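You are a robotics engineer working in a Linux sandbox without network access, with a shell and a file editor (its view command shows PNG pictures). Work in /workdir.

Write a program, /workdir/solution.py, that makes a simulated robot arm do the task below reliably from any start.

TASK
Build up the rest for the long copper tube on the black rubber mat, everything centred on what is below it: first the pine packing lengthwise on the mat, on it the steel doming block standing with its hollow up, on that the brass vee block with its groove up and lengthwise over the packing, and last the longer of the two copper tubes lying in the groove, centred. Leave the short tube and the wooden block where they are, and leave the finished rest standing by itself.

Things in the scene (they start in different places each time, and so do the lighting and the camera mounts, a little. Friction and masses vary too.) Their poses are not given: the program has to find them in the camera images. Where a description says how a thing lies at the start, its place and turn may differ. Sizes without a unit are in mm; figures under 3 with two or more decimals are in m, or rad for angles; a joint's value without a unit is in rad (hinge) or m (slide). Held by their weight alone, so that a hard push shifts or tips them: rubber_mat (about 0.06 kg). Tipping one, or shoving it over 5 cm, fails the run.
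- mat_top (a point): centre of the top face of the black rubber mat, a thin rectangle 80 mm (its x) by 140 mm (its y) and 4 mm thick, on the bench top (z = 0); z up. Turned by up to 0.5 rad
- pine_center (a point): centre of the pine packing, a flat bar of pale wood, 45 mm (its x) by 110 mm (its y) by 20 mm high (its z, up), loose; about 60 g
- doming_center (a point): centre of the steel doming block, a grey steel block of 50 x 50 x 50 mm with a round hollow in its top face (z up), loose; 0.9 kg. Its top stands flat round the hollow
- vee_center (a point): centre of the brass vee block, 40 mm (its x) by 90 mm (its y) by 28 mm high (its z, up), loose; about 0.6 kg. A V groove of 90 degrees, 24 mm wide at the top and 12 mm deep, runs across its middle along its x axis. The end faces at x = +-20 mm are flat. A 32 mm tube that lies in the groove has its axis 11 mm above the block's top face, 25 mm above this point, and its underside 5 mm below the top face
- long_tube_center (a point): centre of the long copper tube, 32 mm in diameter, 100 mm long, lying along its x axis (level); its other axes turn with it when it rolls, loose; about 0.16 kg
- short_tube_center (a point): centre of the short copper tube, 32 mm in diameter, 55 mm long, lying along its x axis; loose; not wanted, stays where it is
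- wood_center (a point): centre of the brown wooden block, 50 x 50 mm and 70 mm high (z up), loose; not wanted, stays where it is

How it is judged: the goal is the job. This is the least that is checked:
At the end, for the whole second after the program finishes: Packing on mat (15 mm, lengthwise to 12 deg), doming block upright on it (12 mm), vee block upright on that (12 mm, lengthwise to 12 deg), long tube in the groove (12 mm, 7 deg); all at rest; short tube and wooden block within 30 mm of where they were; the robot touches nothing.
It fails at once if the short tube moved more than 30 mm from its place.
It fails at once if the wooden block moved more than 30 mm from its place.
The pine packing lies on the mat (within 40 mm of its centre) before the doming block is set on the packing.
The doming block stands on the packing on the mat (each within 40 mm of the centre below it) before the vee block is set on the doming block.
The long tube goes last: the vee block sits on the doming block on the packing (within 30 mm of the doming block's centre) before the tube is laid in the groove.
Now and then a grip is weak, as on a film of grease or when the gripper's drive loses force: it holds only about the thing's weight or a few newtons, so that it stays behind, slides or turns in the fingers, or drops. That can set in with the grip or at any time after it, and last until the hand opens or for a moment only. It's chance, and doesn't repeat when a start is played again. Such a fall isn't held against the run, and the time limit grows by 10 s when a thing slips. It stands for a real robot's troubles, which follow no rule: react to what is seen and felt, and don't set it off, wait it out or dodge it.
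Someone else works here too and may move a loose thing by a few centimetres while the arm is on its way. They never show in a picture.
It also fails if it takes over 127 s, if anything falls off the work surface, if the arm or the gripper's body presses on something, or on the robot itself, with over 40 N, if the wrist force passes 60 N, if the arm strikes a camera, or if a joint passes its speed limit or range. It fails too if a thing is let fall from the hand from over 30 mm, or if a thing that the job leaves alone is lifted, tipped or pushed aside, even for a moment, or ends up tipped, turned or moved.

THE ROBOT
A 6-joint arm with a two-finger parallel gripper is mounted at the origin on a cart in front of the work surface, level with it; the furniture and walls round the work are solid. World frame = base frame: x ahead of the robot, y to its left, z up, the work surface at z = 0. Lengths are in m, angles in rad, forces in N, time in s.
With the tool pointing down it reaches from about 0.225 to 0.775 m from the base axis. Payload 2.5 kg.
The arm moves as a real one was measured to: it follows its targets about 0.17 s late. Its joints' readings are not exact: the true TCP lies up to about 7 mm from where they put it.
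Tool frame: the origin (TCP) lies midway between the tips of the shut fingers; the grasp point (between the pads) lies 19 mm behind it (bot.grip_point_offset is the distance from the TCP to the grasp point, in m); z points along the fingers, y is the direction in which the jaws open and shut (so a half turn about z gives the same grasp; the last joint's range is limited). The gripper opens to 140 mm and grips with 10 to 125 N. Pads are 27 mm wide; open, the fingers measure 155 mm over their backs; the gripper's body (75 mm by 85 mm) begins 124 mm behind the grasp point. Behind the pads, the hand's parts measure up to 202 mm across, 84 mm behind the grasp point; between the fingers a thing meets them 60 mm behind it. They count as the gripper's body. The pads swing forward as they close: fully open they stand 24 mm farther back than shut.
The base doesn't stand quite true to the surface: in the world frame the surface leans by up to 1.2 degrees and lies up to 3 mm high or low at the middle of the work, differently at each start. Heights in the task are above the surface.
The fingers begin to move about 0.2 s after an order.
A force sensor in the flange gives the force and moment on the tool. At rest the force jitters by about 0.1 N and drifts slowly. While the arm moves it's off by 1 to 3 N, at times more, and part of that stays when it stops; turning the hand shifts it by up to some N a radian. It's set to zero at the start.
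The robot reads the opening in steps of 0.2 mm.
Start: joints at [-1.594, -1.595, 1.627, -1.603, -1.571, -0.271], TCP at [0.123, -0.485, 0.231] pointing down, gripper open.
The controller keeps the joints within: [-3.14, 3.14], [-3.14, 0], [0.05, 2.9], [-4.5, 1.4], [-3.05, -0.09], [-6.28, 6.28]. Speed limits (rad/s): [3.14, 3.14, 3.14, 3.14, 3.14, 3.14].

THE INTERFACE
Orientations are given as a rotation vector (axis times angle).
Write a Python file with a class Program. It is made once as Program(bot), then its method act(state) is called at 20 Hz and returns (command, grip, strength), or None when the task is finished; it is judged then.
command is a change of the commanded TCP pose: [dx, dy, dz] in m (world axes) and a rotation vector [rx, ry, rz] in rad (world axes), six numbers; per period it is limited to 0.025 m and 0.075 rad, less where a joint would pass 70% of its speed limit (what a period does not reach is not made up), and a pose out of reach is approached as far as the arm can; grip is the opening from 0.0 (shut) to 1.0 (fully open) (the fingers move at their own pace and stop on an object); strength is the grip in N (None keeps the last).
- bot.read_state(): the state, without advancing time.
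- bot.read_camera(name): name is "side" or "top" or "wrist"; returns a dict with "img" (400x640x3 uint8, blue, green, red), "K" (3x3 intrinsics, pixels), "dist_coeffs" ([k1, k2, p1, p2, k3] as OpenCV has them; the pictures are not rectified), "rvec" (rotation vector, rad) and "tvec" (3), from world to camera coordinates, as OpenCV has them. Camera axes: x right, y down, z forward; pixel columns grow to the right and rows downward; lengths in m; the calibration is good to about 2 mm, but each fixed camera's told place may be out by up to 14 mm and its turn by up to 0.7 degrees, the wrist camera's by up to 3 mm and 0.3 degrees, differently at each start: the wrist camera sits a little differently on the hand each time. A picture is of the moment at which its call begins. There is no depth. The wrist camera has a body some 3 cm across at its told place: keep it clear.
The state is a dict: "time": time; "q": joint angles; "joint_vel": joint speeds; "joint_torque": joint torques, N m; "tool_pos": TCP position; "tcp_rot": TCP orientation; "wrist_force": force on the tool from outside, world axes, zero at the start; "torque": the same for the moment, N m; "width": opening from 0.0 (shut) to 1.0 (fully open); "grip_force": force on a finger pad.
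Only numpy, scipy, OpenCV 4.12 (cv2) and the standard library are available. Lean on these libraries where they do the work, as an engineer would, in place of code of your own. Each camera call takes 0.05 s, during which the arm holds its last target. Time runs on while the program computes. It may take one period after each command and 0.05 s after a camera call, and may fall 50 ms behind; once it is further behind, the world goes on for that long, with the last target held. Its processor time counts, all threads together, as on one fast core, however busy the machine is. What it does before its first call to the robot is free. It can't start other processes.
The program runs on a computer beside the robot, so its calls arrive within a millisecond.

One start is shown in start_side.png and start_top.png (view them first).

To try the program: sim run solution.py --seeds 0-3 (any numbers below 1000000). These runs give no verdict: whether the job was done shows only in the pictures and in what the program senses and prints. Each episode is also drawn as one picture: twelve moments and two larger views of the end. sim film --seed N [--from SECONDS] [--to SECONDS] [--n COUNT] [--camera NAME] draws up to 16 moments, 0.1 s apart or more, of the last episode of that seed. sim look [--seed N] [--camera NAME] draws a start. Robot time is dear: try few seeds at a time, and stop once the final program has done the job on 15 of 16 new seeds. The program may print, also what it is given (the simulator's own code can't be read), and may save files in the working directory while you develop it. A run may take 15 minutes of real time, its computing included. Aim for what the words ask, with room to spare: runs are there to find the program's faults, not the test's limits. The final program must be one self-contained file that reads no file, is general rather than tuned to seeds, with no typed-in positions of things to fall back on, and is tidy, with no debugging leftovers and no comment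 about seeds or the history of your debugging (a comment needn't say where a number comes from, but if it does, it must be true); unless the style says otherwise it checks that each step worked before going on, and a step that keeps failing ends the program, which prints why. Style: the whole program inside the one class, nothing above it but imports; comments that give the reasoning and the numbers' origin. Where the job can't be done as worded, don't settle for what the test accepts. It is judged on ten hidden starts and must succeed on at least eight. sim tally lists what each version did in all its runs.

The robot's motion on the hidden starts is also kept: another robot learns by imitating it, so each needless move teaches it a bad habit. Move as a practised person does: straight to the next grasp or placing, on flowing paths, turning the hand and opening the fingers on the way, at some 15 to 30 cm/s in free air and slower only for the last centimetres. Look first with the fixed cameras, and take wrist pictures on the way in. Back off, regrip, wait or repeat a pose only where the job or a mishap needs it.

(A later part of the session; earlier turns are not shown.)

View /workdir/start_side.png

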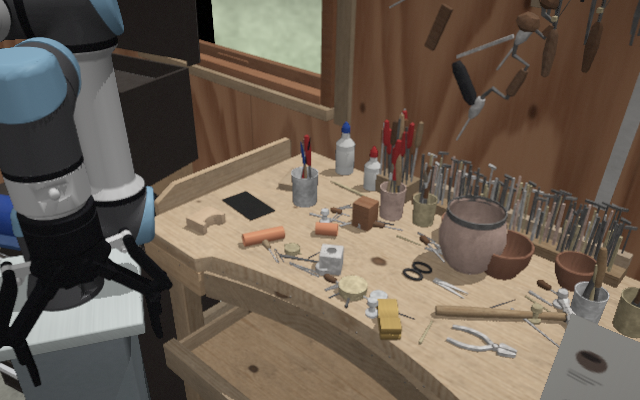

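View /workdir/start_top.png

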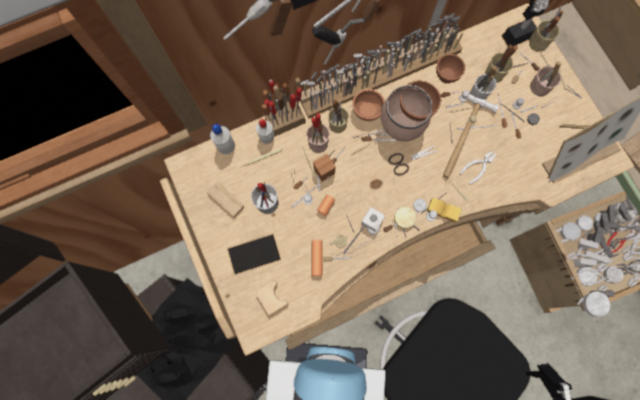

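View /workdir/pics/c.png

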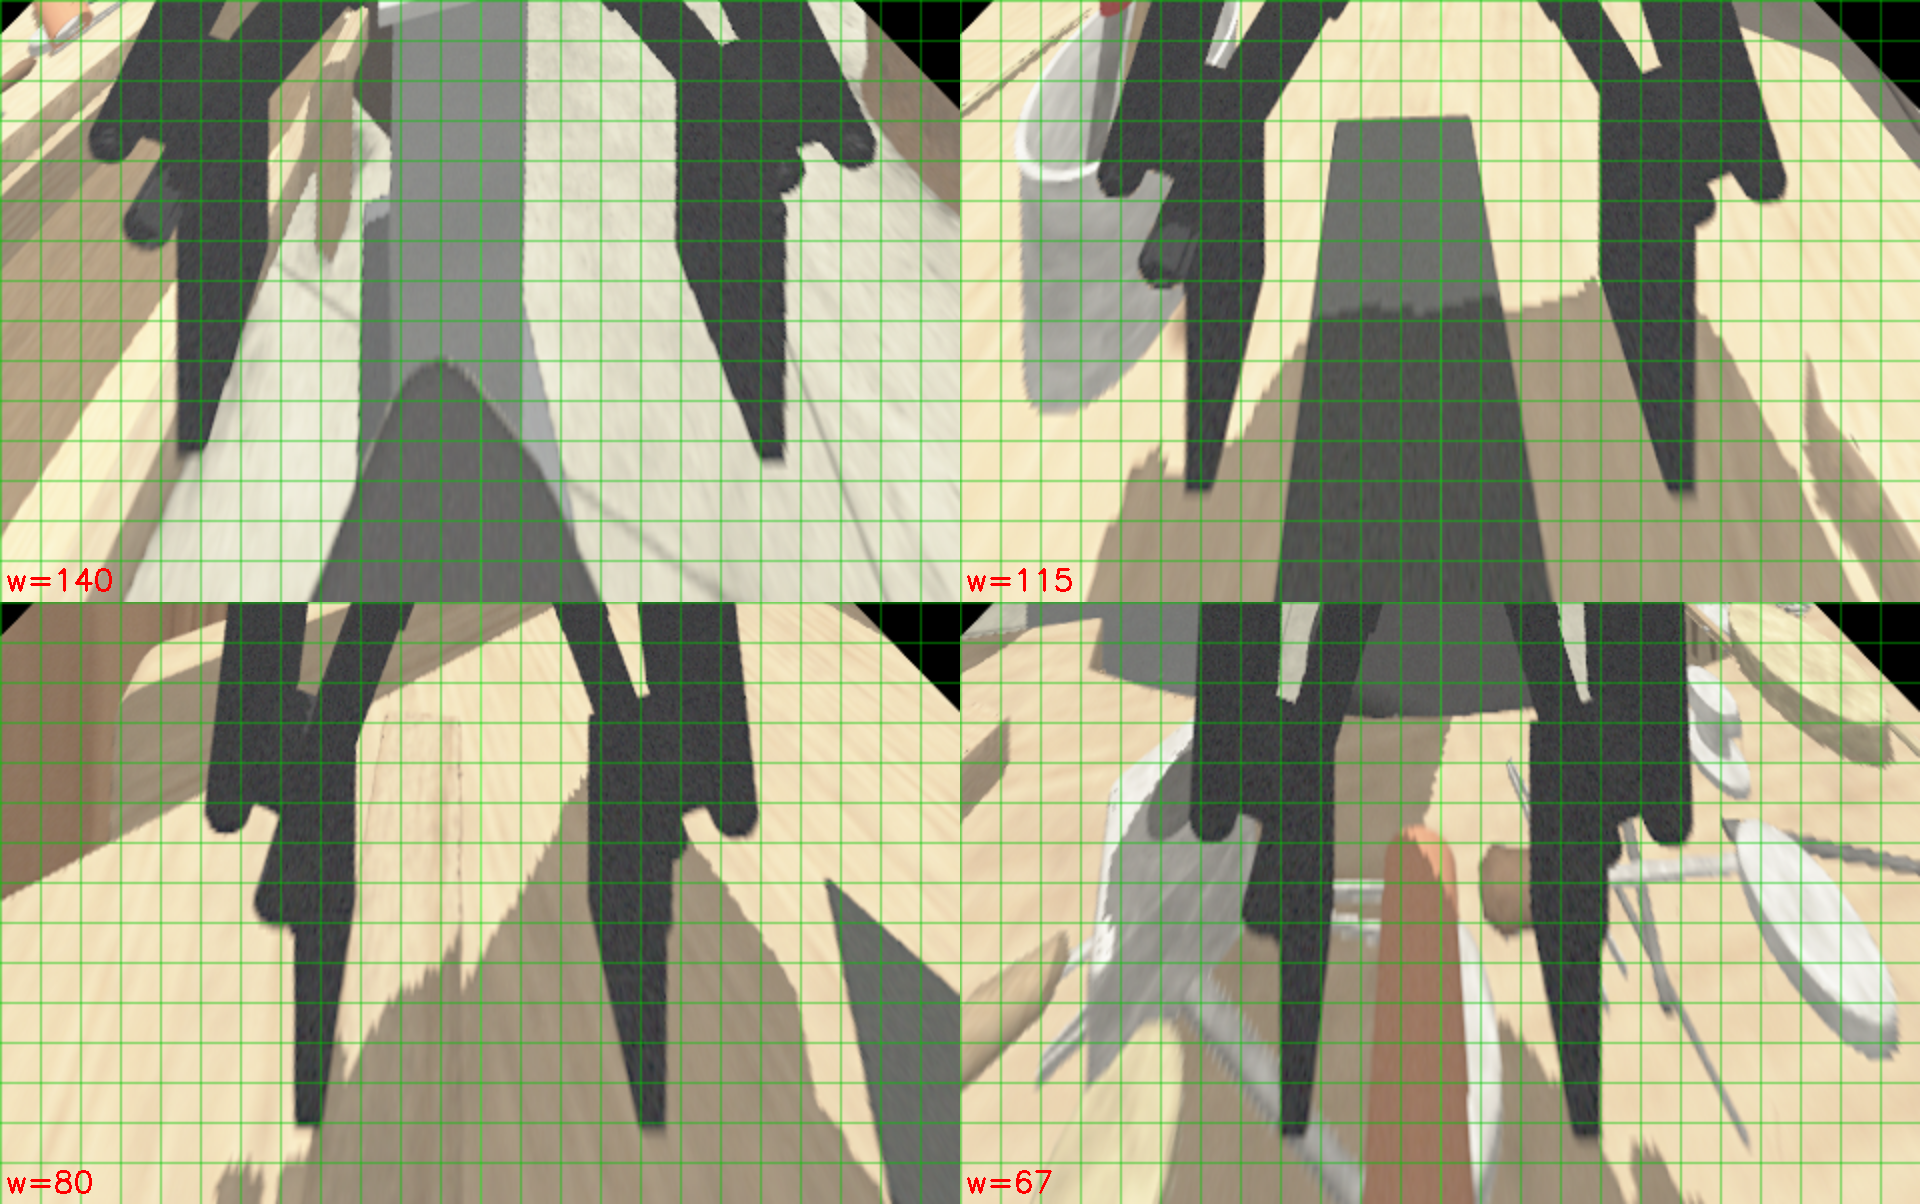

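```bash
cd /workdir; python3 - <<'E'
import sys; sys.path.insert(0,'dev')
from ed import rep
s=open('solution.py').read()
a=s.index("    # -------------------------------------------------------------------- the job")
b=s.index("    # ------------------------------------------------------------------ geometry")
mid='''    # -------------------------------------------------------------------- the job

    def job(self):
        self.target = self.hand_pose(self.state)
        self.sent = self.target.copy()
        try:
            self.survey()
        except self.Mishap as mishap:
            print(f"Stopped: {mishap}.")
            return
        self.clock = self.bot.read_state()["time"]
        level, failures = 1, Counter()
        while level < len(self.STACK):
            support, name = self.STACK[level - 1:level + 1]
            try:
                if self.things[name].lost:
                    yield from self.find_again(name)
                yield from self.pick(name, support)
                yield from self.place(name, support)
                level += 1
            except self.Mishap as mishap:
                print(f"{self.state['time']:.1f} s: {mishap}.")
                failures[name] += 1
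                if failures[name] == self.ATTEMPTS:
                    print(f"Stopped: the {name} is not in place after {self.ATTEMPTS} attempts.")
                    return
                if self.disturbed(support):
                    level -= 1
        print("The rest is built.")

    def pick(self, name, support):
        """Goes to the thing, following it with the wrist camera, and closes on it."""
        thing = self.things[name]
        route = self.plan_pick(name, support)

        def aim():
            goal = self.grasp_pose(name, thing.pose, route.grip)
            goal[3] = self.nearest_yaw(name, goal[3], route.end[3])
            gate = self.top_of(name) + 0.015
            fresh = self.state["time"] - thing.seen < 0.6 or self.target[2] < gate
            return goal, gate, thing.sightings >= 2 and fresh and not thing.doubted

        def look(view):
            nonlocal route
            self.track(view, name)
            self.glance(view, name)
            # If the thing turns out to lie tight against another, another grasp may suit it better.
            goal, gate, _ = aim()
            if self.target[2] > gate and self.crowding(name, goal, route.grip) > route.crowding + 0.1:
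                other = self.plan_pick(name, support)
                if other.grip != route.grip or abs(other.end[3] - goal[3]) > 0.5:
                    route = other
                    raise self.NewRoute
                route.crowding = other.crowding

        while True:
            self.grip = route.grip
            self.opening = self.grip.span + self.grip.play
            try:
                touched = yield from self.fly(route, aim, look)
                break
            except self.NewRoute:
                pass
            except self.Mishap:
                thing.lost = True
                raise self.Mishap(f"the {name} is not where it was")
        thing.lost = True
        if touched and self.target[2] > aim()[0][2] + 0.007:
            raise self.Mishap(f"the fingers met something on the way down to the {name}")

        self.opening, self.strength = 0.0, self.GRASP[name][1]
        yield from self.wait(0.8, until=lambda: self.state["grip_force"] > 0.6 * self.strength)
        self.check_grip(name)
        if self.state["grip_force"] < 0.4 * self.strength:
            yield from self.let_go(name)
            thing.lost = False
            raise self.Mishap(f"the grip on the {name} is weak")
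        # Closing centres the thing between the pads and squares it to them.
        hand = self.hand_pose(self.state)
        along = (thing.pose - hand)[:2] @ [np.cos(hand[3]), np.sin(hand[3])]
        self.in_hand = np.array([along, 0, thing.pose[2] - hand[2], self.grip.turn, 0])
        self.unmatched = 0
        if thing.home is None:
            thing.home = thing.pose.copy()

    def place(self, name, support):
        """Sets the thing on its support; or back on the bench if that would come to no good."""
        thing, below = self.things[name], self.things[support]
        gripped_at = self.in_hand[2]

        def look(view):
            self.track(view, support, partly_hidden=True)
            if self.disturbed(support):
                raise self.NewRoute(f"the {support} has been shifted")
            if abs(self.in_hand[4]) > 0.25:
                raise self.NewRoute(f"the {name} has turned in the fingers")
            # A failing grip is best put right at the nearer end of the way.
            failing = gripped_at - self.in_hand[2] > 0.005 or self.state["grip_force"] < 0.4 * self.strength
            to_home, to_seat = (np.hypot(*(pose - view.hand)[:2]) for pose in (thing.home, below.pose))
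            if failing and to_home < to_seat / 2:
                raise self.NewRoute(f"the grip on the {name} is failing")

        try:
            yield from self.set_down(name, lambda: self.seat(name), look,
                                     lambda: below.sightings > 0 and not below.doubted)
        except self.NewRoute as reason:
            yield from self.set_down(name, lambda: thing.home, lambda view: None, lambda: True)
            raise self.Mishap(f"{reason}, so the {name} was put down again")
        shift, askew, height = self.off_seat(name)
        # About half of what the task allows.
        if shift > 0.006 or askew > 0.08 or height > 0.01:
            raise self.Mishap(f"the {name} sits {1000 * shift:.0f} mm and {np.degrees(askew):.0f} degrees "
                              f"off its place on the {support}")

    def set_down(self, name, seat, watch, trusted):
        """Carries the held thing to `seat()`, lowers it until it is borne, lets go and looks at it."""
        thing = self.things[name]
        route = self.plan_carry(name, self.target, seat(), self.grip)

        def aim():
            pose = seat()
            yaw = self.nearest_yaw(name, pose[3] - self.in_hand[3], route.end[3])
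            goal = np.r_[pose[:3] - self.to_world([0, 0, 0, yaw], self.in_hand[:3]), yaw]
            # A tilted thing touches sooner, and one that the camera has lost may hang anyhow.
            goal[2] += self.SIZE[name][0] / 2 * max(abs(np.sin(self.in_hand[4])) - 0.04, 0)
            goal[2] += 0.015 * (self.unmatched > 2)
            return goal, goal[2] + 0.018, trusted()

        def look(view):
            self.track_held(view, name)
            self.hide(view, name, self.held_pose(view.hand))
            watch(view)

        try:
            borne = yield from self.fly(route, aim, look, carrying=name)
        except self.Mishap:
            # A thing that fell is looked for below where it left the hand.
            thing.pose[:2] = self.state["tool_pos"][:2]
            self.check_grip(name)
            borne = False
        if not borne:
            if seat() is not thing.home:
                raise self.NewRoute("its support was not found")
            print(f"{self.state['time']:.1f} s: the bench was not felt under the {name}.")
        self.forget(name, self.held_pose(self.hand_pose(self.state))[:4])
        yield from self.let_go(name)

        # The check is made as the hand starts up; after the last thing it goes well clear.
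        top = self.top_of(name)
        clear = top + (0.06 if name == self.STACK[-1] else 0.005)
        yield from self.rise(top + 0.07, look=lambda view: self.track(view, name),
                             until=lambda: thing.sightings >= 2 and self.target[2] > clear)
        if not thing.sightings or thing.doubted:
            thing.lost = True
            raise self.Mishap(f"the {name} is not where it was let go")

    def let_go(self, name):
        self.opening = self.grip.span + min(self.grip.play, 0.02)
        yield from self.wait(1.0, until=lambda: self.gap() > self.grip.span + 0.005)

    def gap(self):
        return self.state["width"] * self.FULL_OPENING

    def check_grip(self, name):
        if abs(self.gap() - self.grip.span) > 0.007:
            raise self.Mishap(f"the {name} is not in the fingers")

    def find_again(self, name):
        """Looks for a thing that fell or is not where it was: first close by, then from higher up."""
        thing = self.things[name]
        self.opening = self.grip.span + self.grip.play
        support = self.STACK[self.STACK.index(name) - 1]
        yaws = np.arange(0, self.symmetry(name), np.pi / 24)
        low = max(self.top_of(support) + 0.06, 0.13)
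        for height, turn, reach in ((low, 0, 0.12), (0.25, 0, 0.3), (0.25, np.pi / 2, 0.3)):
            # Turning the hand uncovers what the fingers hid.
            yield from self.rise(max(height, self.target[2]))
            if turn:
                outward = np.arctan2(self.target[1], self.target[0])
                yield from self.spin(self.target[3] + np.copysign(turn, outward - self.target[3]))
            yield from self.wait(0.2)
            view = self.picture("wrist")
            self.track(view, support)
            # It may lie on the bench, or on what has been built so far.
            places = [([*thing.pose[:2], self.bench_height() + self.SIZE[name][2] / 2], reach), (self.seat(name), 0.06)]
            finds = [self.locate(view, name, centre, radius, yaws, 0.003) for centre, radius in places]
            finds = [find for find in finds if find and find.in_sight > 0.6 and find.matched > 0.7]
            if finds:
                self.forget(name, max(finds, key=lambda find: find.matched).pose)
                break
        else:
            score, pose = self.search_bench(self.picture("top"), name)
            if score < 1.5 * self.MIN_SCORE.get(name, 0.5):
                raise self.Mishap(f"the {name} is not to be seen lying upright")
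            self.forget(name, pose + [*self.map_shift, 0, 0])
        if not 0.225 < np.hypot(*thing.pose[:2]) < 0.775:
            thing.lost = True
            raise self.Mishap(f"the {name} lies out of reach")

    # ------------------------------------------------------------- what is where

    def survey(self):
        """Maps the things and the clutter with the top camera, before the arm is in the way."""
        view = self.picture("top")
        self.calibrate_wrist()
        # Each find is masked, so that the long tube is not taken for the short one as well.
        for name in self.SIZE:
            score, pose = self.search_bench(view, name)
            if score > self.MIN_SCORE.get(name, 0.5):
                self.things[name] = SimpleNamespace(mapped=pose, home=None)
                self.forget(name, pose)
                self.hide(view, name, pose)
            elif name in self.STACK:
                raise self.Mishap(f"the top camera does not show the {name}")
        # The bench's front edge is hard to see, but between the things there is surely bench.
        self.bench = cv2.convexHull(np.float32([thing.pose[:2] for thing in self.things.values()]))

        # Any other patch 50 mm across that is not bench-coloured is a cup, pot, bottle, wall or floor.
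        colour, free, self.map_origin = self.plan_view(view, [0.55, 0, 0.05], (0.45, 0.65), self.MAP_STEP)
        light, red, yellow = cv2.split(colour)
        other = np.uint8(((yellow < -0.045) | (red > 0.1) | ((light < -0.3) & (yellow < 0.01))) & (free > 0))
        other = cv2.morphologyEx(other, cv2.MORPH_CLOSE, np.ones((3, 3)))
        other = cv2.morphologyEx(other, cv2.MORPH_OPEN, cv2.getStructuringElement(cv2.MORPH_ELLIPSE, (13, 13)))
        # Floor has no bench (60 mm, say) between it and the robot.
        wood = (abs(yellow) < 0.045) & (abs(red) < 0.05) & (light > -0.3)
        floor = (other > 0) & (np.cumsum(wood, axis=1) * self.MAP_STEP < 0.06)
        clutter = (other > 0) & ~floor
        # A rail runs along the bench's left edge, that is where floor shows to the left of the mat.
        floor[:round((self.things["mat"].pose[1] - self.map_origin[1]) / self.MAP_STEP)] = False

        def room(mask):
            return cv2.distanceTransform(np.uint8(~mask), cv2.DIST_L2, 5) * self.MAP_STEP

        # (Height, free distance at each cell) of the rail, 25 mm thick, of the cups, and of the
        # tools standing in them, which keep inside the rim. Sizes are measured in the pictures.
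        self.obstacles = [(0.06, room(floor) - 0.025), (0.09, room(clutter)), (0.2, room(clutter) + 0.012)]

    def search_bench(self, view, name):
        """Searches the part of the bench within the arm's reach (0.775 m), and a little beyond."""
        yaws = np.arange(0, self.symmetry(name), np.pi / 24)
        return self.search(view, name, [0.54, 0, self.SIZE[name][2] / 2], (0.27, 0.47), yaws, 0.003)

    def forget(self, name, pose):
        """Starts a thing's estimate afresh from a rough pose."""
        thing = self.things[name]
        thing.pose, thing.information = np.array(pose), np.zeros((4, 4))
        thing.sightings, thing.seen, thing.doubted, thing.lost = 0, 0.0, False, False

    def locate(self, view, name, centre, reach, yaws, step):
        score, guess = self.search(view, name, centre, reach, yaws, step)
        return self.fit(view, name, guess, self.SPREAD) if score > self.MIN_SCORE.get(name, 0.5) else None

    def in_view(self, view, name):
        place = self.things[name].pose[:3]
        u, v = self.project(view, place)
        return 40 < u < 600 and 25 < v < 350 and np.hypot(*(place - view.place)[:2]) < 0.24

    def track(self, view, name, partly_hidden=False):
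        """Improves a thing's pose from a wrist picture; searches round about if it has been moved."""
        thing = self.things[name]
        if not self.in_view(view, name):
            return
        best = self.fit(view, name, thing.pose, self.SPREAD) if thing.sightings else None
        if not best or best.matched < 0.85:
            other = self.locate(view, name, thing.pose, 0.06, thing.pose[3] + np.arange(-4, 5) * 0.12, 0.002)
            enough = 0.3 if partly_hidden and not thing.sightings else 0.7
            if other and other.in_sight > enough and other.matched > max(0.75, best.matched if best else 0):
                best = other
        if not best or best.in_sight < (0.3 if partly_hidden else 0.6):
            return
        if best.matched < 0.7:
            thing.doubted |= best.in_sight > 0.6 and best.matched < 0.55
            return
        change = best.pose - thing.pose
        if thing.sightings and np.hypot(*change[:2]) > 0.007:
            if best.in_sight < 0.6:
                return
            self.forget(name, thing.pose)
        # Older pictures fade: the arm's own error differs from place to place.
        thing.information = 0.6 * thing.information + best.information
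        thing.pose = thing.pose + np.linalg.solve(thing.information, best.information @ change)
        thing.sightings += 1
        thing.seen, thing.doubted = self.state["time"], False
        if thing.mapped is not None:
            self.shift_map(thing)

    def glance(self, view, wanted):
        """Uses a picture also for the nearest other thing that has not yet been seen twice."""
        names = [name for name, thing in self.things.items()
                 if name != wanted and thing.home is None and thing.sightings < 2 and self.in_view(view, name)
                 and view.free[tuple(np.int32(self.project(view, thing.pose[:3]))[::-1])]]
        if names:
            self.track(view, min(names, key=lambda name: np.hypot(*(self.things[name].pose - view.hand)[:2])))

    def shift_map(self, thing):
        """The top camera errs much the same everywhere, so each first close look corrects the map."""
        self.map_errors.append((thing.pose - thing.mapped)[:2])
        thing.mapped = None
        # The median, with no error as one vote, sets aside a thing that has been moved meanwhile.
        votes = self.map_errors + [np.zeros(2)] * (len(self.map_errors) == 2)
        self.map_shift = np.clip(np.median(votes, axis=0), -0.025, 0.025)
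        for other in self.things.values():
            if other.mapped is not None and not other.lost:
                other.pose[:2] = other.mapped[:2] + self.map_shift

    def track_held(self, view, name):
        """Follows the thing in the fingers, in case it slides or tilts there."""
        guess = self.held_pose(view.hand)
        spread = np.array([0.004, 0.002, 0.006, 0.05, 0.1])
        best = self.fit(view, name, guess, spread)
        weight = 0.4
        if not best or best.matched < 0.7:
            slips = ((0.008, 0), (0.003, 0.2), (0.003, -0.2), (0.003, 0.45), (0.003, -0.45))
            fits = [self.fit(view, name, guess + [0, 0, -drop, 0, tilt], spread) for drop, tilt in slips]
            best = max((f for f in fits if f and f.matched > 0.85), key=lambda f: f.matched, default=None)
            weight = 1.0
        self.unmatched = 0 if best else self.unmatched + 1
        if best:
            offset = self.to_world([0, 0, 0, -view.hand[3]], best.pose[:3] - view.hand[:3])
            self.in_hand += weight * (np.r_[offset, best.pose[3] - view.hand[3], best.pose[4]] - self.in_hand)

    def held_pose(self, hand):
        return np.r_[self.to_world(hand, self.in_hand[:3]), hand[3] + self.in_hand[3], self.in_hand[4]]

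    def seat(self, name):
        """Where a thing belongs. The doming block is square, so "lengthwise" comes from the packing."""
        support = self.STACK[self.STACK.index(name) - 1]
        pose = self.things[support].pose + [0, 0, *self.SEAT[name]]
        if support == "doming block":
            pose[3] = self.things["packing"].pose[3]
        return pose

    def off_seat(self, name):
        """How far a thing is from its seat: sideways, in yaw and in height."""
        error = self.things[name].pose - self.seat(name)
        return np.hypot(*error[:2]), abs(self.wrap(error[3], self.symmetry(name))), abs(error[2])

    def disturbed(self, name):
        """Has a thing that was set in place since been shifted by two thirds of what the task allows?"""
        return name != "mat" and np.any(np.greater(self.off_seat(name)[:2], (0.008, 0.14)))

    def bench_height(self):
        return self.top_of("mat") - self.SIZE["mat"][2]

    def top_of(self, name):
        return self.things[name].pose[2] + self.SIZE[name][2] / 2

    def symmetry(self, name):
        return np.pi / 2 if self.SIZE[name][0] == self.SIZE[name][1] else np.pi

    def nearest_yaw(self, name, yaw, near):
        return near + self.wrap(yaw - near, self.symmetry(name))

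    # --------------------------------------------------------------------- routes

    def grips(self, name):
        """Ways to take a thing, with a cost in metres of detour: across, then with less play, then end to end."""
        length, width, _ = self.SIZE[name]
        ways = [(0.0, width, 0.03, 0.0), (0.0, width, 0.014, 0.1)]
        if length > width:
            ways += [(np.pi / 2, length, 0.022, 0.4), (np.pi / 2, length, 0.014, 0.5)]
        return [SimpleNamespace(turn=turn, span=span, play=play, cost=cost) for turn, span, play, cost in ways]

    def grasp_pose(self, name, pose, grip):
        return pose - [0, 0, self.GRASP[name][0] + self.pad_retreat(grip.span), grip.turn]

    def plan_pick(self, name, support):
        """Takes the grasp that makes fetching and carrying cheapest together."""
        height = max(self.CLEAR_HEIGHT + 0.03, self.top_of(support) + 0.02, self.top_of(name) + 0.04)
        best = None
        for grip in self.grips(name):
            for end in self.turns(name, self.grasp_pose(name, self.things[name].pose, grip), self.target):
                crowding = self.crowding(name, end, grip)
                route = self.plan(name, self.target, end, height, grip, False)
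                route.crowding = crowding
                route.cost += grip.cost + crowding + self.plan_carry(name, end, self.seat(name), grip).cost
                if best is None or route.cost < best.cost:
                    best = route
            if best.crowding < 0.1:
                break
        return best

    def plan_carry(self, name, start, seat, grip):
        goal = self.grasp_pose(name, seat, grip)
        underside = seat[2] - self.SIZE[name][2] / 2 - goal[2]
        height = max(self.CLEAR_HEIGHT - underside, goal[2] + 0.03, start[2] + 0.03 * (start[2] < 0.1))
        routes = [self.plan(name, start, end, height, grip, True) for end in self.turns(name, goal, start)]
        for route in routes:
            route.cost += self.crowding(name, route.end, grip)
        return min(routes, key=lambda route: route.cost)

    def turns(self, name, goal, start):
        """The goal with each equivalent yaw that is within a half turn, the arm's own swing allowed for."""
        outward = np.arctan2(goal[1], goal[0])
        near = start[3] + (outward - np.arctan2(start[1], start[0])) / 2
        yaws = self.nearest_yaw(name, goal[3], near) + np.arange(-2, 3) * self.symmetry(name)
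        # The last joint is near zero with the camera facing outward, and its range is 6.28.
        return [np.r_[goal[:3], yaw] for yaw in yaws if abs(yaw - near) <= np.pi and abs(yaw - outward) < 5]

    def plan(self, name, start, end, height, grip, carrying):
        """The cheapest of a fan of arcs, at the lowest height or with the knuckles or all of it over the tools."""
        chord = (end - start)[:2]
        distance = np.linalg.norm(chord)
        sideways = np.array([-chord[1], chord[0], 0, 0]) / max(distance, 0.1)
        turn, swing = end[3] - start[3], np.arctan2(end[1], end[0]) - np.arctan2(start[1], start[0])
        turning = self.TURN_LENGTH * max(abs(turn), 0.75 * abs(turn - swing))
        routes = []
        for level in (height, max(height, 0.15), max(height, 0.24)):
            for bow in (0, 0.025, -0.025, 0.05, -0.05, 0.08, -0.08):
                length = max(np.hypot(distance, 2.2 * bow), turning, 1e-4)
                routes.append(SimpleNamespace(start=start.copy(), end=end, bow=bow * sideways, height=level, grip=grip,
                                              length=length, cost=length + 3 * level + 0.5 * abs(bow) + 0.1 * turning))
        best = None
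        for route in sorted(routes, key=lambda route: route.cost):
            if best and route.cost > best.cost:
                break
            route.cost += self.hazard(name, route, carrying)
            if best is None or route.cost < best.cost:
                best = route
        return best

    @staticmethod
    def along(route, share):
        share = np.asarray(share)[..., None]
        return route.start + share * (route.end - route.start) + np.sin(np.pi * share) * route.bow

    def hand_discs(self, grip):
        """The hand as discs (x, y, height of the underside, radius) in its own frame.

        A finger is 27 mm wide and 8 mm thick at the tip, and 75 mm higher its knuckle stands out
        31 mm from the pad; the space between counts as filled. Then come body and camera.
        """
        opening = grip.span + grip.play
        fingers = [(x, side * (opening / 2 + 0.003 + 0.31 * min(z, 0.065)), z + self.pad_retreat(opening), 0.008)
                   for z in np.arange(8) * 0.01 for side in (1, -1) for x in (0.007, -0.007)]
        links = [(0, side * 0.05, 0.11, 0.018) for side in (1, -1)]
        return fingers + links + [(0, 0, 0.14, 0.055), (0.083, -0.009, 0.205, 0.02)]

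    def clearance(self, poses, discs, names):
        """At each pose, the discs' least distance from the mapped obstacles and the named things."""
        x, y, z, radius = np.transpose(discs)
        places = (poses[:, :1] + 1j * poses[:, 1:2]) + np.exp(1j * poses[:, 3:]) * (x + 1j * y)
        cells = np.float32((np.dstack([places.real, places.imag]) - self.map_origin - self.map_shift) / self.MAP_STEP)
        rooms = [(top, cv2.remap(room, cells, None, cv2.INTER_LINEAR, borderMode=cv2.BORDER_REPLICATE))
                 for top, room in self.obstacles]
        rooms += [(self.top_of(name), self.distance_to(name, places)) for name in names]
        return np.min([np.maximum(room - radius, poses[:, 2:3] + z - top) for top, room in rooms], axis=(0, 2))

    def distance_to(self, name, places):
        """Distance in plan from a thing's footprint; places are complex numbers x + iy."""
        pose, half = self.things[name].pose, np.array(self.SIZE[name]) / 2
        local = (places - complex(*pose[:2])) * np.exp(-1j * pose[3])
        x, y = abs(local.real) - half[0], abs(local.imag) - half[1]
        return np.hypot(np.maximum(x, 0), np.maximum(y, 0)) + np.minimum(np.maximum(x, y), 0)

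    def crowding(self, name, pose, grip):
        """The cost, in metres of detour, of having the open hand at a pose; none with 12 mm to spare."""
        # What the thing stands on, or is to stand on, is no obstacle.
        others = [other for other, thing in self.things.items() if other not in (name, "mat")
                  and not (other in self.STACK and np.hypot(*(thing.pose - pose)[:2]) < 0.03)]
        return 0.8 * max(1 - self.clearance(pose[None], self.hand_discs(grip), others)[0] / 0.012, 0) ** 2

    def hazard(self, name, route, carrying):
        """The cost, in metres of detour, of what a route passes on its way."""
        length, width, height = self.SIZE[name]
        poses = self.along(route, np.linspace(0, 1, 21))
        # The hand is still rising over the first few centimetres, and sinking over the last.
        from_end = np.minimum(np.arange(21), np.arange(21)[::-1]) / 20 * route.length
        poses[:, 2] = route.height - self.CORNER * np.maximum(1 - np.sqrt(from_end / self.CORNER), 0) ** 2
        discs = self.hand_discs(route.grip)
        if carrying:
            end = np.exp(1j * route.grip.turn) * (length - width) / 2
            discs += [(side * end.real, side * end.imag, self.GRASP[name][0] - height / 2, 0.65 * width)
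                      for side in (1, -1)]
        room = self.clearance(poses, discs, [])
        # 25 mm covers the map's error; near an end with less, it is enough to draw steadily away.
        way = np.linspace(0, route.length, 21)
        wanted = np.minimum(0.025, np.minimum(room[0] + 0.2 * way, room[-1] + 0.2 * way[::-1]))
        cost = np.max(np.maximum(wanted - room, 0) / 0.02) ** 2
        if carrying:
            # As anyone would, keep a load over the bench and off what has to be left alone.
            places = poses[:, 0] + 1j * poses[:, 1]
            cost += sum(0.5 * np.mean(self.distance_to(other, places) < length / 2)
                        for other in self.things if other not in self.STACK)
            inside = [cv2.pointPolygonTest(self.bench, tuple(p - self.map_shift), True) for p in poses[::2, :2]]
            cost += 6 * np.mean(np.maximum(np.negative(inside) - 0.01, 0))
        return cost

    # --------------------------------------------------------------------- motion

    def period(self, look=None):
        """Begins a control period, with a wrist picture every third. Returns the time to move for.

        The target stands still while a picture is taken; that time is shared between the commands
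        before and after it, so that the arm keeps its pace.
        """
        self.periods += 1
        if look and self.periods % 3 == 0:
            look(self.picture("wrist"))
        now = self.bot.read_state()["time"] + (0.025 if look and self.periods % 3 == 2 else 0)
        elapsed, self.clock = np.clip(now - self.clock, 0.025, 0.08), now
        return elapsed

    def command(self):
        """The step towards the target, kept inside the controller's limits so that none of it is lost."""
        # Should some be lost all the same, it shows once the hand has had 0.4 s to settle.
        self.recent.append(self.sent * self.SIDEWAYS)
        if len(self.recent) == self.recent.maxlen and np.ptp(self.recent, axis=0).max() < 0.001:
            error = self.hand_pose(self.state) - self.sent
            error[2:] = 0, self.wrap(error[3], 2 * np.pi)
            if np.linalg.norm(error * self.SIDEWAYS) > 0.0015:
                self.sent += error
        step = self.target - self.sent
        # The last joint makes up for the first one's swing; 70 % of its speed is 0.11 rad a period.
        swing = (self.sent[0] * step[1] - self.sent[1] * step[0]) / (self.sent[:2] @ self.sent[:2])
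        step /= max(1, np.linalg.norm(step[:3]) / 0.0249, abs(step[3]) / 0.0749, abs(step[3] - swing) / 0.1)
        self.sent += step
        return [*step[:3], 0, 0, step[3]], self.opening / self.FULL_OPENING, self.strength

    def pace(self, gap, velocity, dt, top_speed):
        """The next velocity for closing a gap as fast as the acceleration allows, without overshoot."""
        distance = np.linalg.norm(gap)
        kick = self.ACCELERATION * dt
        speed = min(top_speed, np.sqrt(kick ** 2 / 4 + 2 * self.ACCELERATION * distance) - kick / 2, distance / dt)
        change = gap * speed / max(distance, 1e-9) - velocity
        # Braking may be twice as hard, as a goal can come nearer while under way.
        limit = kick * (2 if np.dot(change, velocity) < 0 else 1)
        return velocity + change * min(1, limit / max(np.linalg.norm(change), 1e-9))

    def wait(self, seconds, until=lambda: False):
        deadline = self.state["time"] + seconds
        self.climb, self.velocity = 0.0, np.zeros(4)
        while self.state["time"] < deadline and not until():
            self.period()
            yield self.command()

    def rise(self, height, look=None, until=lambda: False):
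        """Brakes and goes straight up. If `until` ends it early, the next move takes over at the same speed."""
        while (abs(height - self.target[2]) > 0.0005 or np.any(self.velocity)) and not until():
            dt = self.period(look)
            self.velocity = self.pace(np.zeros(4), self.velocity, dt, 0)
            self.climb = self.pace(height - self.target[2], self.climb, dt, 0.2)
            self.target += (self.velocity / [1, 1, 1, self.TURN_LENGTH] + [0, 0, self.climb, 0]) * dt
            yield self.command()

    def spin(self, yaw):
        speed = 0.0
        while abs(yaw - self.target[3]) > 0.001:
            dt = self.period()
            speed = self.pace((yaw - self.target[3]) * self.TURN_LENGTH, speed, dt, self.SPEED)
            self.target[3] += speed * dt / self.TURN_LENGTH
            yield self.command()

    def fly(self, route, aim, look, carrying=None):
        """Up, across and down in one sweep, to a goal that `look` keeps correcting.

        `aim` gives the goal, the height of a gate above it, and whether the goal is trusted. The
        hand passes the gate only when over a trusted goal. Returns whether it ended in a touch.
        """
        # `shift` is the offset from the planned route; it also absorbs any speed left from before.
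        progress, speed, shift, drift = 0.0, 0.0, np.zeros(4), self.velocity
        waited, lowering = 0.0, False
        while True:
            # No pictures in the last millimetres: their pauses would blur the feel of the touch.
            dt = self.period(None if lowering and self.target[2] - aim()[0][2] < 0.008 else look)
            if carrying:
                self.check_grip(carrying)
            goal, gate, sure = aim()
            before, z = self.target, self.target[2]
            if progress > 0 or z > route.height - self.CORNER:
                speed = self.pace(route.length - progress, speed, dt, self.SPEED)
                progress = min(progress + speed * dt, route.length)
            share = progress / route.length
            correction = (goal - route.end) * self.SIDEWAYS * min(1, 2 * share) - shift
            astray = np.linalg.norm(correction * [1, 1, 0, 0.3])
            # Below the gate only small corrections are made; for a large one the hand comes up first.
            drift = self.pace(correction * (astray < 0.006 or z > gate - 0.003), drift, dt, 0.1)
            shift += drift * dt
            self.target = self.along(route, share) + shift / [1, 1, 1, self.TURN_LENGTH]
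            self.velocity = (self.target - before) * self.SIDEWAYS / dt

            left = route.length - progress
            lowering = progress > 0 and left + astray < 0.008 and sure
            if lowering:
                # Slowing in proportion to the height left. The arm is stiff and late: a touch
                # peaks at some 3 N per mm/s, so a load creeps the last 4.5 mm, and on until it is borne.
                above = z - goal[2]
                top_speed = 0.009 + 3.5 * max(above - 0.0045, 0) if carrying else 0.03 + 3.5 * above
                self.climb = self.pace(-above - (0.03 if carrying else 0), self.climb, dt, min(top_speed, 0.2))
            elif left < self.CORNER and progress > 0:
                self.climb = self.pace(gate - z, self.climb, dt, 0.2)
            else:
                # From a high start the hand sinks all along the way.
                level = route.height + max(route.start[2] - route.height, 0) * (1 - share)
                self.climb = self.pace(level - z, self.climb, dt, 0.2)
            self.target[2] = z + self.climb * dt

            # The force reading wanders by a few N, so a touch is a rise over the last half second.
            if lowering and self.forces[-1] - min(self.forces) > (2.5 if self.climb > -0.015 else 6):
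                self.target[2], self.climb = self.state["tool_pos"][2], 0.0
                return True
            if lowering and self.target[2] - goal[2] < (-0.028 if carrying else 0.0005):
                return False
            waited += dt * (left < 0.001 and not lowering)
            if waited > 2.0:
                raise self.Mishap("no clear view of the goal")
            yield self.command()

'''
open('solution.py','w').write(s[:a]+mid+s[b:])
rep("from collections import deque","from collections import Counter, deque")
rep('''    # Length, width and height from the task. The jaws always close across the width.''','''    class NewRoute(Exception):
        """Something seen on the way calls for another route."""

    # Length, width and height from the task.''')
rep('''    PLAY = 0.030          # opening beyond a thing's width on the way in
''','')
rep('''    TALL_HEIGHT = 0.21    # the tools standing in the cups, measured in side pictures
''','''    SIDEWAYS = np.array([1, 1, 0, TURN_LENGTH])
    MAP_STEP = 0.004
''')
rep('''    MIN_SCORE = {"packing": 0.3}
''','''    MIN_SCORE = {"packing": 0.3}
    # How far a pose may be from the one that an edge fit starts with.
    SPREAD = np.array([0.01, 0.01, 0.008, 0.2])
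''')
rep('''        self.in_hand = None
        self.opening, self.strength = self.FULL_OPENING, None
        self.climb = 0.0
        self.periods = 0
        self.forces = deque(maxlen=10)
''','''        self.bench, self.obstacles, self.map_origin = None, [], None
        self.map_shift, self.map_errors = np.zeros(2), []
        self.grip = None      # how the current thing is taken
        self.in_hand = None   # its pose in the hand, with its tilt as a fifth number
        self.unmatched = 0    # pictures in a row that did not show it there
        self.opening, self.strength = self.FULL_OPENING, None
        self.target = self.sent = None  # where the hand should be, and has been told to be
        self.climb, self.velocity = 0.0, np.zeros(4)
        self.clock, self.periods = 0.0, 0
        self.forces, self.recent = deque(maxlen=10), deque(maxlen=8)
''')
rep('''        if "tube" not in name:
            # A top edge''','''        if name == "packing":
            # Only the top face: the lower edges are lost in the packing's own shadow.
            edges = [(points[i], points[j], False) for i, j in ((0, 4), (4, 5), (5, 1), (1, 0))]
        elif "tube" not in name:
            # A top edge''')
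rep('''            material = {"mat": (0.7, 0, 0), "doming block": (0, 0, 6), "vee block": (0, 0, -3),
                        "long tube": (0, -6, 0), "packing": (0, 0, 0)}[name]
''','''            if name == "packing":
                # Pine is a little darker than the bench. A large step up is the far side of a shadow.
                strength = np.where(change[..., 0] > 0, strength * (1 - 0.65 * self.ramp(change[..., 0], 0.1, 0.4)), strength)
            material = {"mat": (0.7, 0, 0), "doming block": (0, 0, 6), "vee block": (0, 0, -3)}.get(name, (0, -6, 0))
''')
s=open('dev/wrap.py').read()
s=s[:s.index("    def release")]+'''    def off_seat(s,n):
        import sys
        if sys._getframe(1).f_code.co_name=='place':
            e=s.things[n].pose-s.seat(n); e[3]=s.wrap(e[3],s.symmetry(n)); s.ev('  SEATED',n,e,'touch',s.last_touch)
        return super().off_seat(n)
'''
s=s.replace("        return r\n    def off_seat","        s.last_touch=round(1e3*(s.hand_pose(s.state)-aim()[0])[2],1)\n        return r\n    def off_seat").replace("cost {route.cost:.2f}'","cost {route.cost:.2f} {route.grip}'")
open('dev/wrap.py','w').write(s)
s=open('dev/tmap.py').read()
s=s.replace("[.55,0,.03],(.45,.6)","[.55,0,.05],(.45,.65)").replace("im[p.room==0,2]=255","im[p.obstacles[1][1]<=0,2]=255; im[p.obstacles[0][1]<=0,0]=255").replace("p.map_step","p.MAP_STEP").replace("p.plan_place(n,sup,r.end)","p.plan_carry(n,r.end,p.seat(n),r.grip)").replace("p.seat(n,sup)","p.seat(n)").replace("z{q.cost-q.length-2*q.height:.2f}","c{p.crowding(n,q.end,q.grip):.1f}/{p.hazard(n,q,q is c):.1f}").replace("        p.forget(","        o+=f' g{r.grip.cost}'\n        p.forget(").replace("[30:480,20:680]","[30:480,40:700]")
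open('dev/tmap.py','w').write(s)
E
OMP_NUM_THREADS=1 python3 dev/tmap.py "[1,2,3,4,5,6,7,8,9,13,14,15]"
```

View /workdir/pics/c.png

```text
1  | h0.12 b0.00 dy+1.1 c0.0/0.0 | h0.09 b0.03 dy-0.9 c0.0/0.2 g0.0 | h0.12 b0.00 dy+0.4 c0.0/0.0 | h0.10 b0.00 dy-0.4 c0.0/0.0 g0.0 | h0.12 b0.00 dy-0.7 c0.0/0.0 | h0.11 b0.03 dy+0.7 c0.0/0.0 g0.0 | h0.12 b0.00 dy-0.4 c0.0/0.0 | h0.14 b0.00 dy-1.2 c0.0/0.0 g0.0 2ms
2  | h0.12 b0.00 dy+1.7 c0.0/0.0 | h0.08 b0.02 dy-0.8 c0.0/0.0 g0.4 | h0.12 b0.00 dy-0.5 c0.0/0.0 | h0.10 b0.00 dy+0.5 c0.0/0.0 g0.0 | h0.12 b0.00 dy-0.7 c0.0/0.0 | h0.11 b0.00 dy-0.9 c0.0/0.0 g0.0 | h0.12 b0.00 dy-0.9 c0.0/0.0 | h0.14 b0.00 dy-0.7 c0.0/0.0 g0.0 2ms
3  | h0.12 b0.00 dy+0.7 c0.0/0.0 | h0.09 b0.05 dy-0.8 c0.0/0.1 g0.0 | h0.12 b0.00 dy-0.1 c0.0/0.0 | h0.10 b0.00 dy+0.1 c0.0/0.0 g0.0 | h0.12 b0.00 dy-1.6 c0.0/0.0 | h0.11 b0.03 dy-1.6 c0.0/0.2 g0.0 | h0.12 b0.00 dy+2.1 c0.0/0.0 | h0.14 b0.05 dy-0.5 c0.0/0.0 g0.0 4ms
4  | h0.12 b0.00 dy-0.9 c0.0/0.0 | h0.09 b0.03 dy+0.3 c0.0/0.0 g0.0 | h0.12 b0.00 dy+0.7 c0.0/0.0 | h0.10 b0.05 dy-0.7 c0.0/0.0 g0.0 | h0.12 b0.00 dy-0.1 c0.0/0.0 | h0.11 b0.00 dy+0.1 c0.0/0.0 g0.0 | h0.12 b0.00 dy-1.6 c0.0/0.0 | h0.14 b0.00 dy-0.0 c0.0/0.0 g0.0 2ms
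5  | h0.12 b0.00 dy+0.3 c0.0/0.0 | h0.09 b0.08 dy-0.8 c0.0/0.0 g0.0 | h0.12 b0.03 dy-0.4 c0.0/0.0 | h0.10 b0.00 dy+0.4 c0.0/0.0 g0.0 | h0.12 b0.02 dy+0.9 c0.0/0.0 | h0.11 b0.02 dy-0.9 c0.0/0.0 g0.0 | h0.12 b0.05 dy+0.4 c0.0/0.0 | h0.14 b0.05 dy+1.2 c0.0/0.2 g0.0 10ms
6  | h0.12 b0.00 dy+1.6 c0.0/0.0 | h0.09 b0.03 dy+1.2 c0.0/0.0 g0.0 | h0.12 b0.05 dy+0.8 c0.0/0.0 | h0.10 b0.03 dy+0.8 c0.0/0.0 g0.0 | h0.12 b0.00 dy-0.3 c0.0/0.0 | h0.11 b0.03 dy-1.3 c0.0/0.0 g0.0 | h0.12 b0.00 dy+0.9 c0.3/0.0 | h0.14 b0.00 dy+0.7 c0.0/0.2 g0.0 38ms
7  | h0.12 b0.03 dy+0.4 c0.0/0.0 | h0.09 b0.00 dy-0.9 c0.0/0.0 g0.0 | h0.12 b0.00 dy+0.4 c0.0/0.0 | h0.10 b0.00 dy-0.4 c0.0/0.0 g0.0 | h0.12 b0.00 dy-1.3 c0.0/0.0 | h0.11 b0.00 dy+1.3 c0.0/0.0 g0.0 | h0.12 b0.00 dy+0.0 c0.0/0.0 | h0.14 b0.00 dy+1.6 c0.0/0.0 g0.0 2ms
8  | h0.12 b0.00 dy-0.9 c0.0/0.0 | h0.09 b0.05 dy+0.9 c0.0/0.0 g0.0 | h0.12 b0.00 dy+0.1 c0.0/0.0 | h0.10 b0.00 dy-0.1 c0.0/0.0 g0.0 | h0.12 b0.03 dy+0.5 c0.0/0.0 | h0.11 b0.05 dy-0.5 c0.0/0.0 g0.0 | h0.12 b0.00 dy-0.8 c0.0/0.0 | h0.14 b0.00 dy-0.8 c0.0/0.0 g0.0 2ms
9  | h0.12 b0.00 dy-0.5 c0.0/0.0 | h0.09 b0.03 dy+0.5 c0.0/0.0 g0.0 | h0.12 b0.00 dy-1.6 c0.0/0.0 | h0.10 b0.03 dy+0.0 c0.0/0.1 g0.0 | h0.12 b0.00 dy+0.5 c0.0/0.0 | h0.11 b0.00 dy+1.0 c0.0/0.0 g0.0 | h0.12 b0.00 dy+0.8 c0.0/0.0 | h0.14 b0.00 dy+0.8 c0.0/0.0 g0.0 2ms
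13  | h0.12 b0.00 dy+0.5 c0.0/0.0 | h0.09 b0.00 dy-1.0 c0.0/0.3 g0.0 | h0.12 b0.05 dy+0.3 c0.0/0.0 | h0.10 b0.03 dy-0.3 c0.0/0.1 g0.0 | h0.12 b0.00 dy-0.7 c0.0/0.0 | h0.11 b0.05 dy+0.7 c0.0/0.0 g0.0 | h0.12 b0.00 dy-1.2 c0.0/0.0 | h0.14 b0.00 dy-0.4 c0.0/0.0 g0.0 2ms
14  | h0.12 b0.03 dy+2.1 c0.0/0.0 | h0.09 b0.00 dy+1.2 c0.0/0.0 g0.1 | h0.12 b0.00 dy+0.0 c0.0/0.0 | h0.10 b0.00 dy-0.0 c0.0/0.0 g0.0 | h0.12 b0.00 dy-0.5 c0.1/0.0 | h0.11 b0.03 dy+0.5 c0.0/0.0 g0.1 | h0.12 b0.00 dy-0.4 c0.0/0.0 | h0.14 b0.00 dy-1.2 c0.0/0.0 g0.0 2ms
15  | h0.12 b0.00 dy-0.6 c0.0/0.0 | h0.09 b0.03 dy-0.0 c0.1/0.0 g0.0 | h0.24 b0.00 dy-1.0 c0.0/0.0 | h0.10 b0.05 dy-0.5 c0.0/0.0 g0.0 | h0.12 b0.05 dy+1.6 c0.0/0.0 | h0.11 b0.05 dy-0.0 c0.0/0.1 g0.0 | h0.12 b0.08 dy-0.9 c0.0/0.0 | h0.14 b0.08 dy-0.7 c0.0/0.0 g0.0 10ms
```

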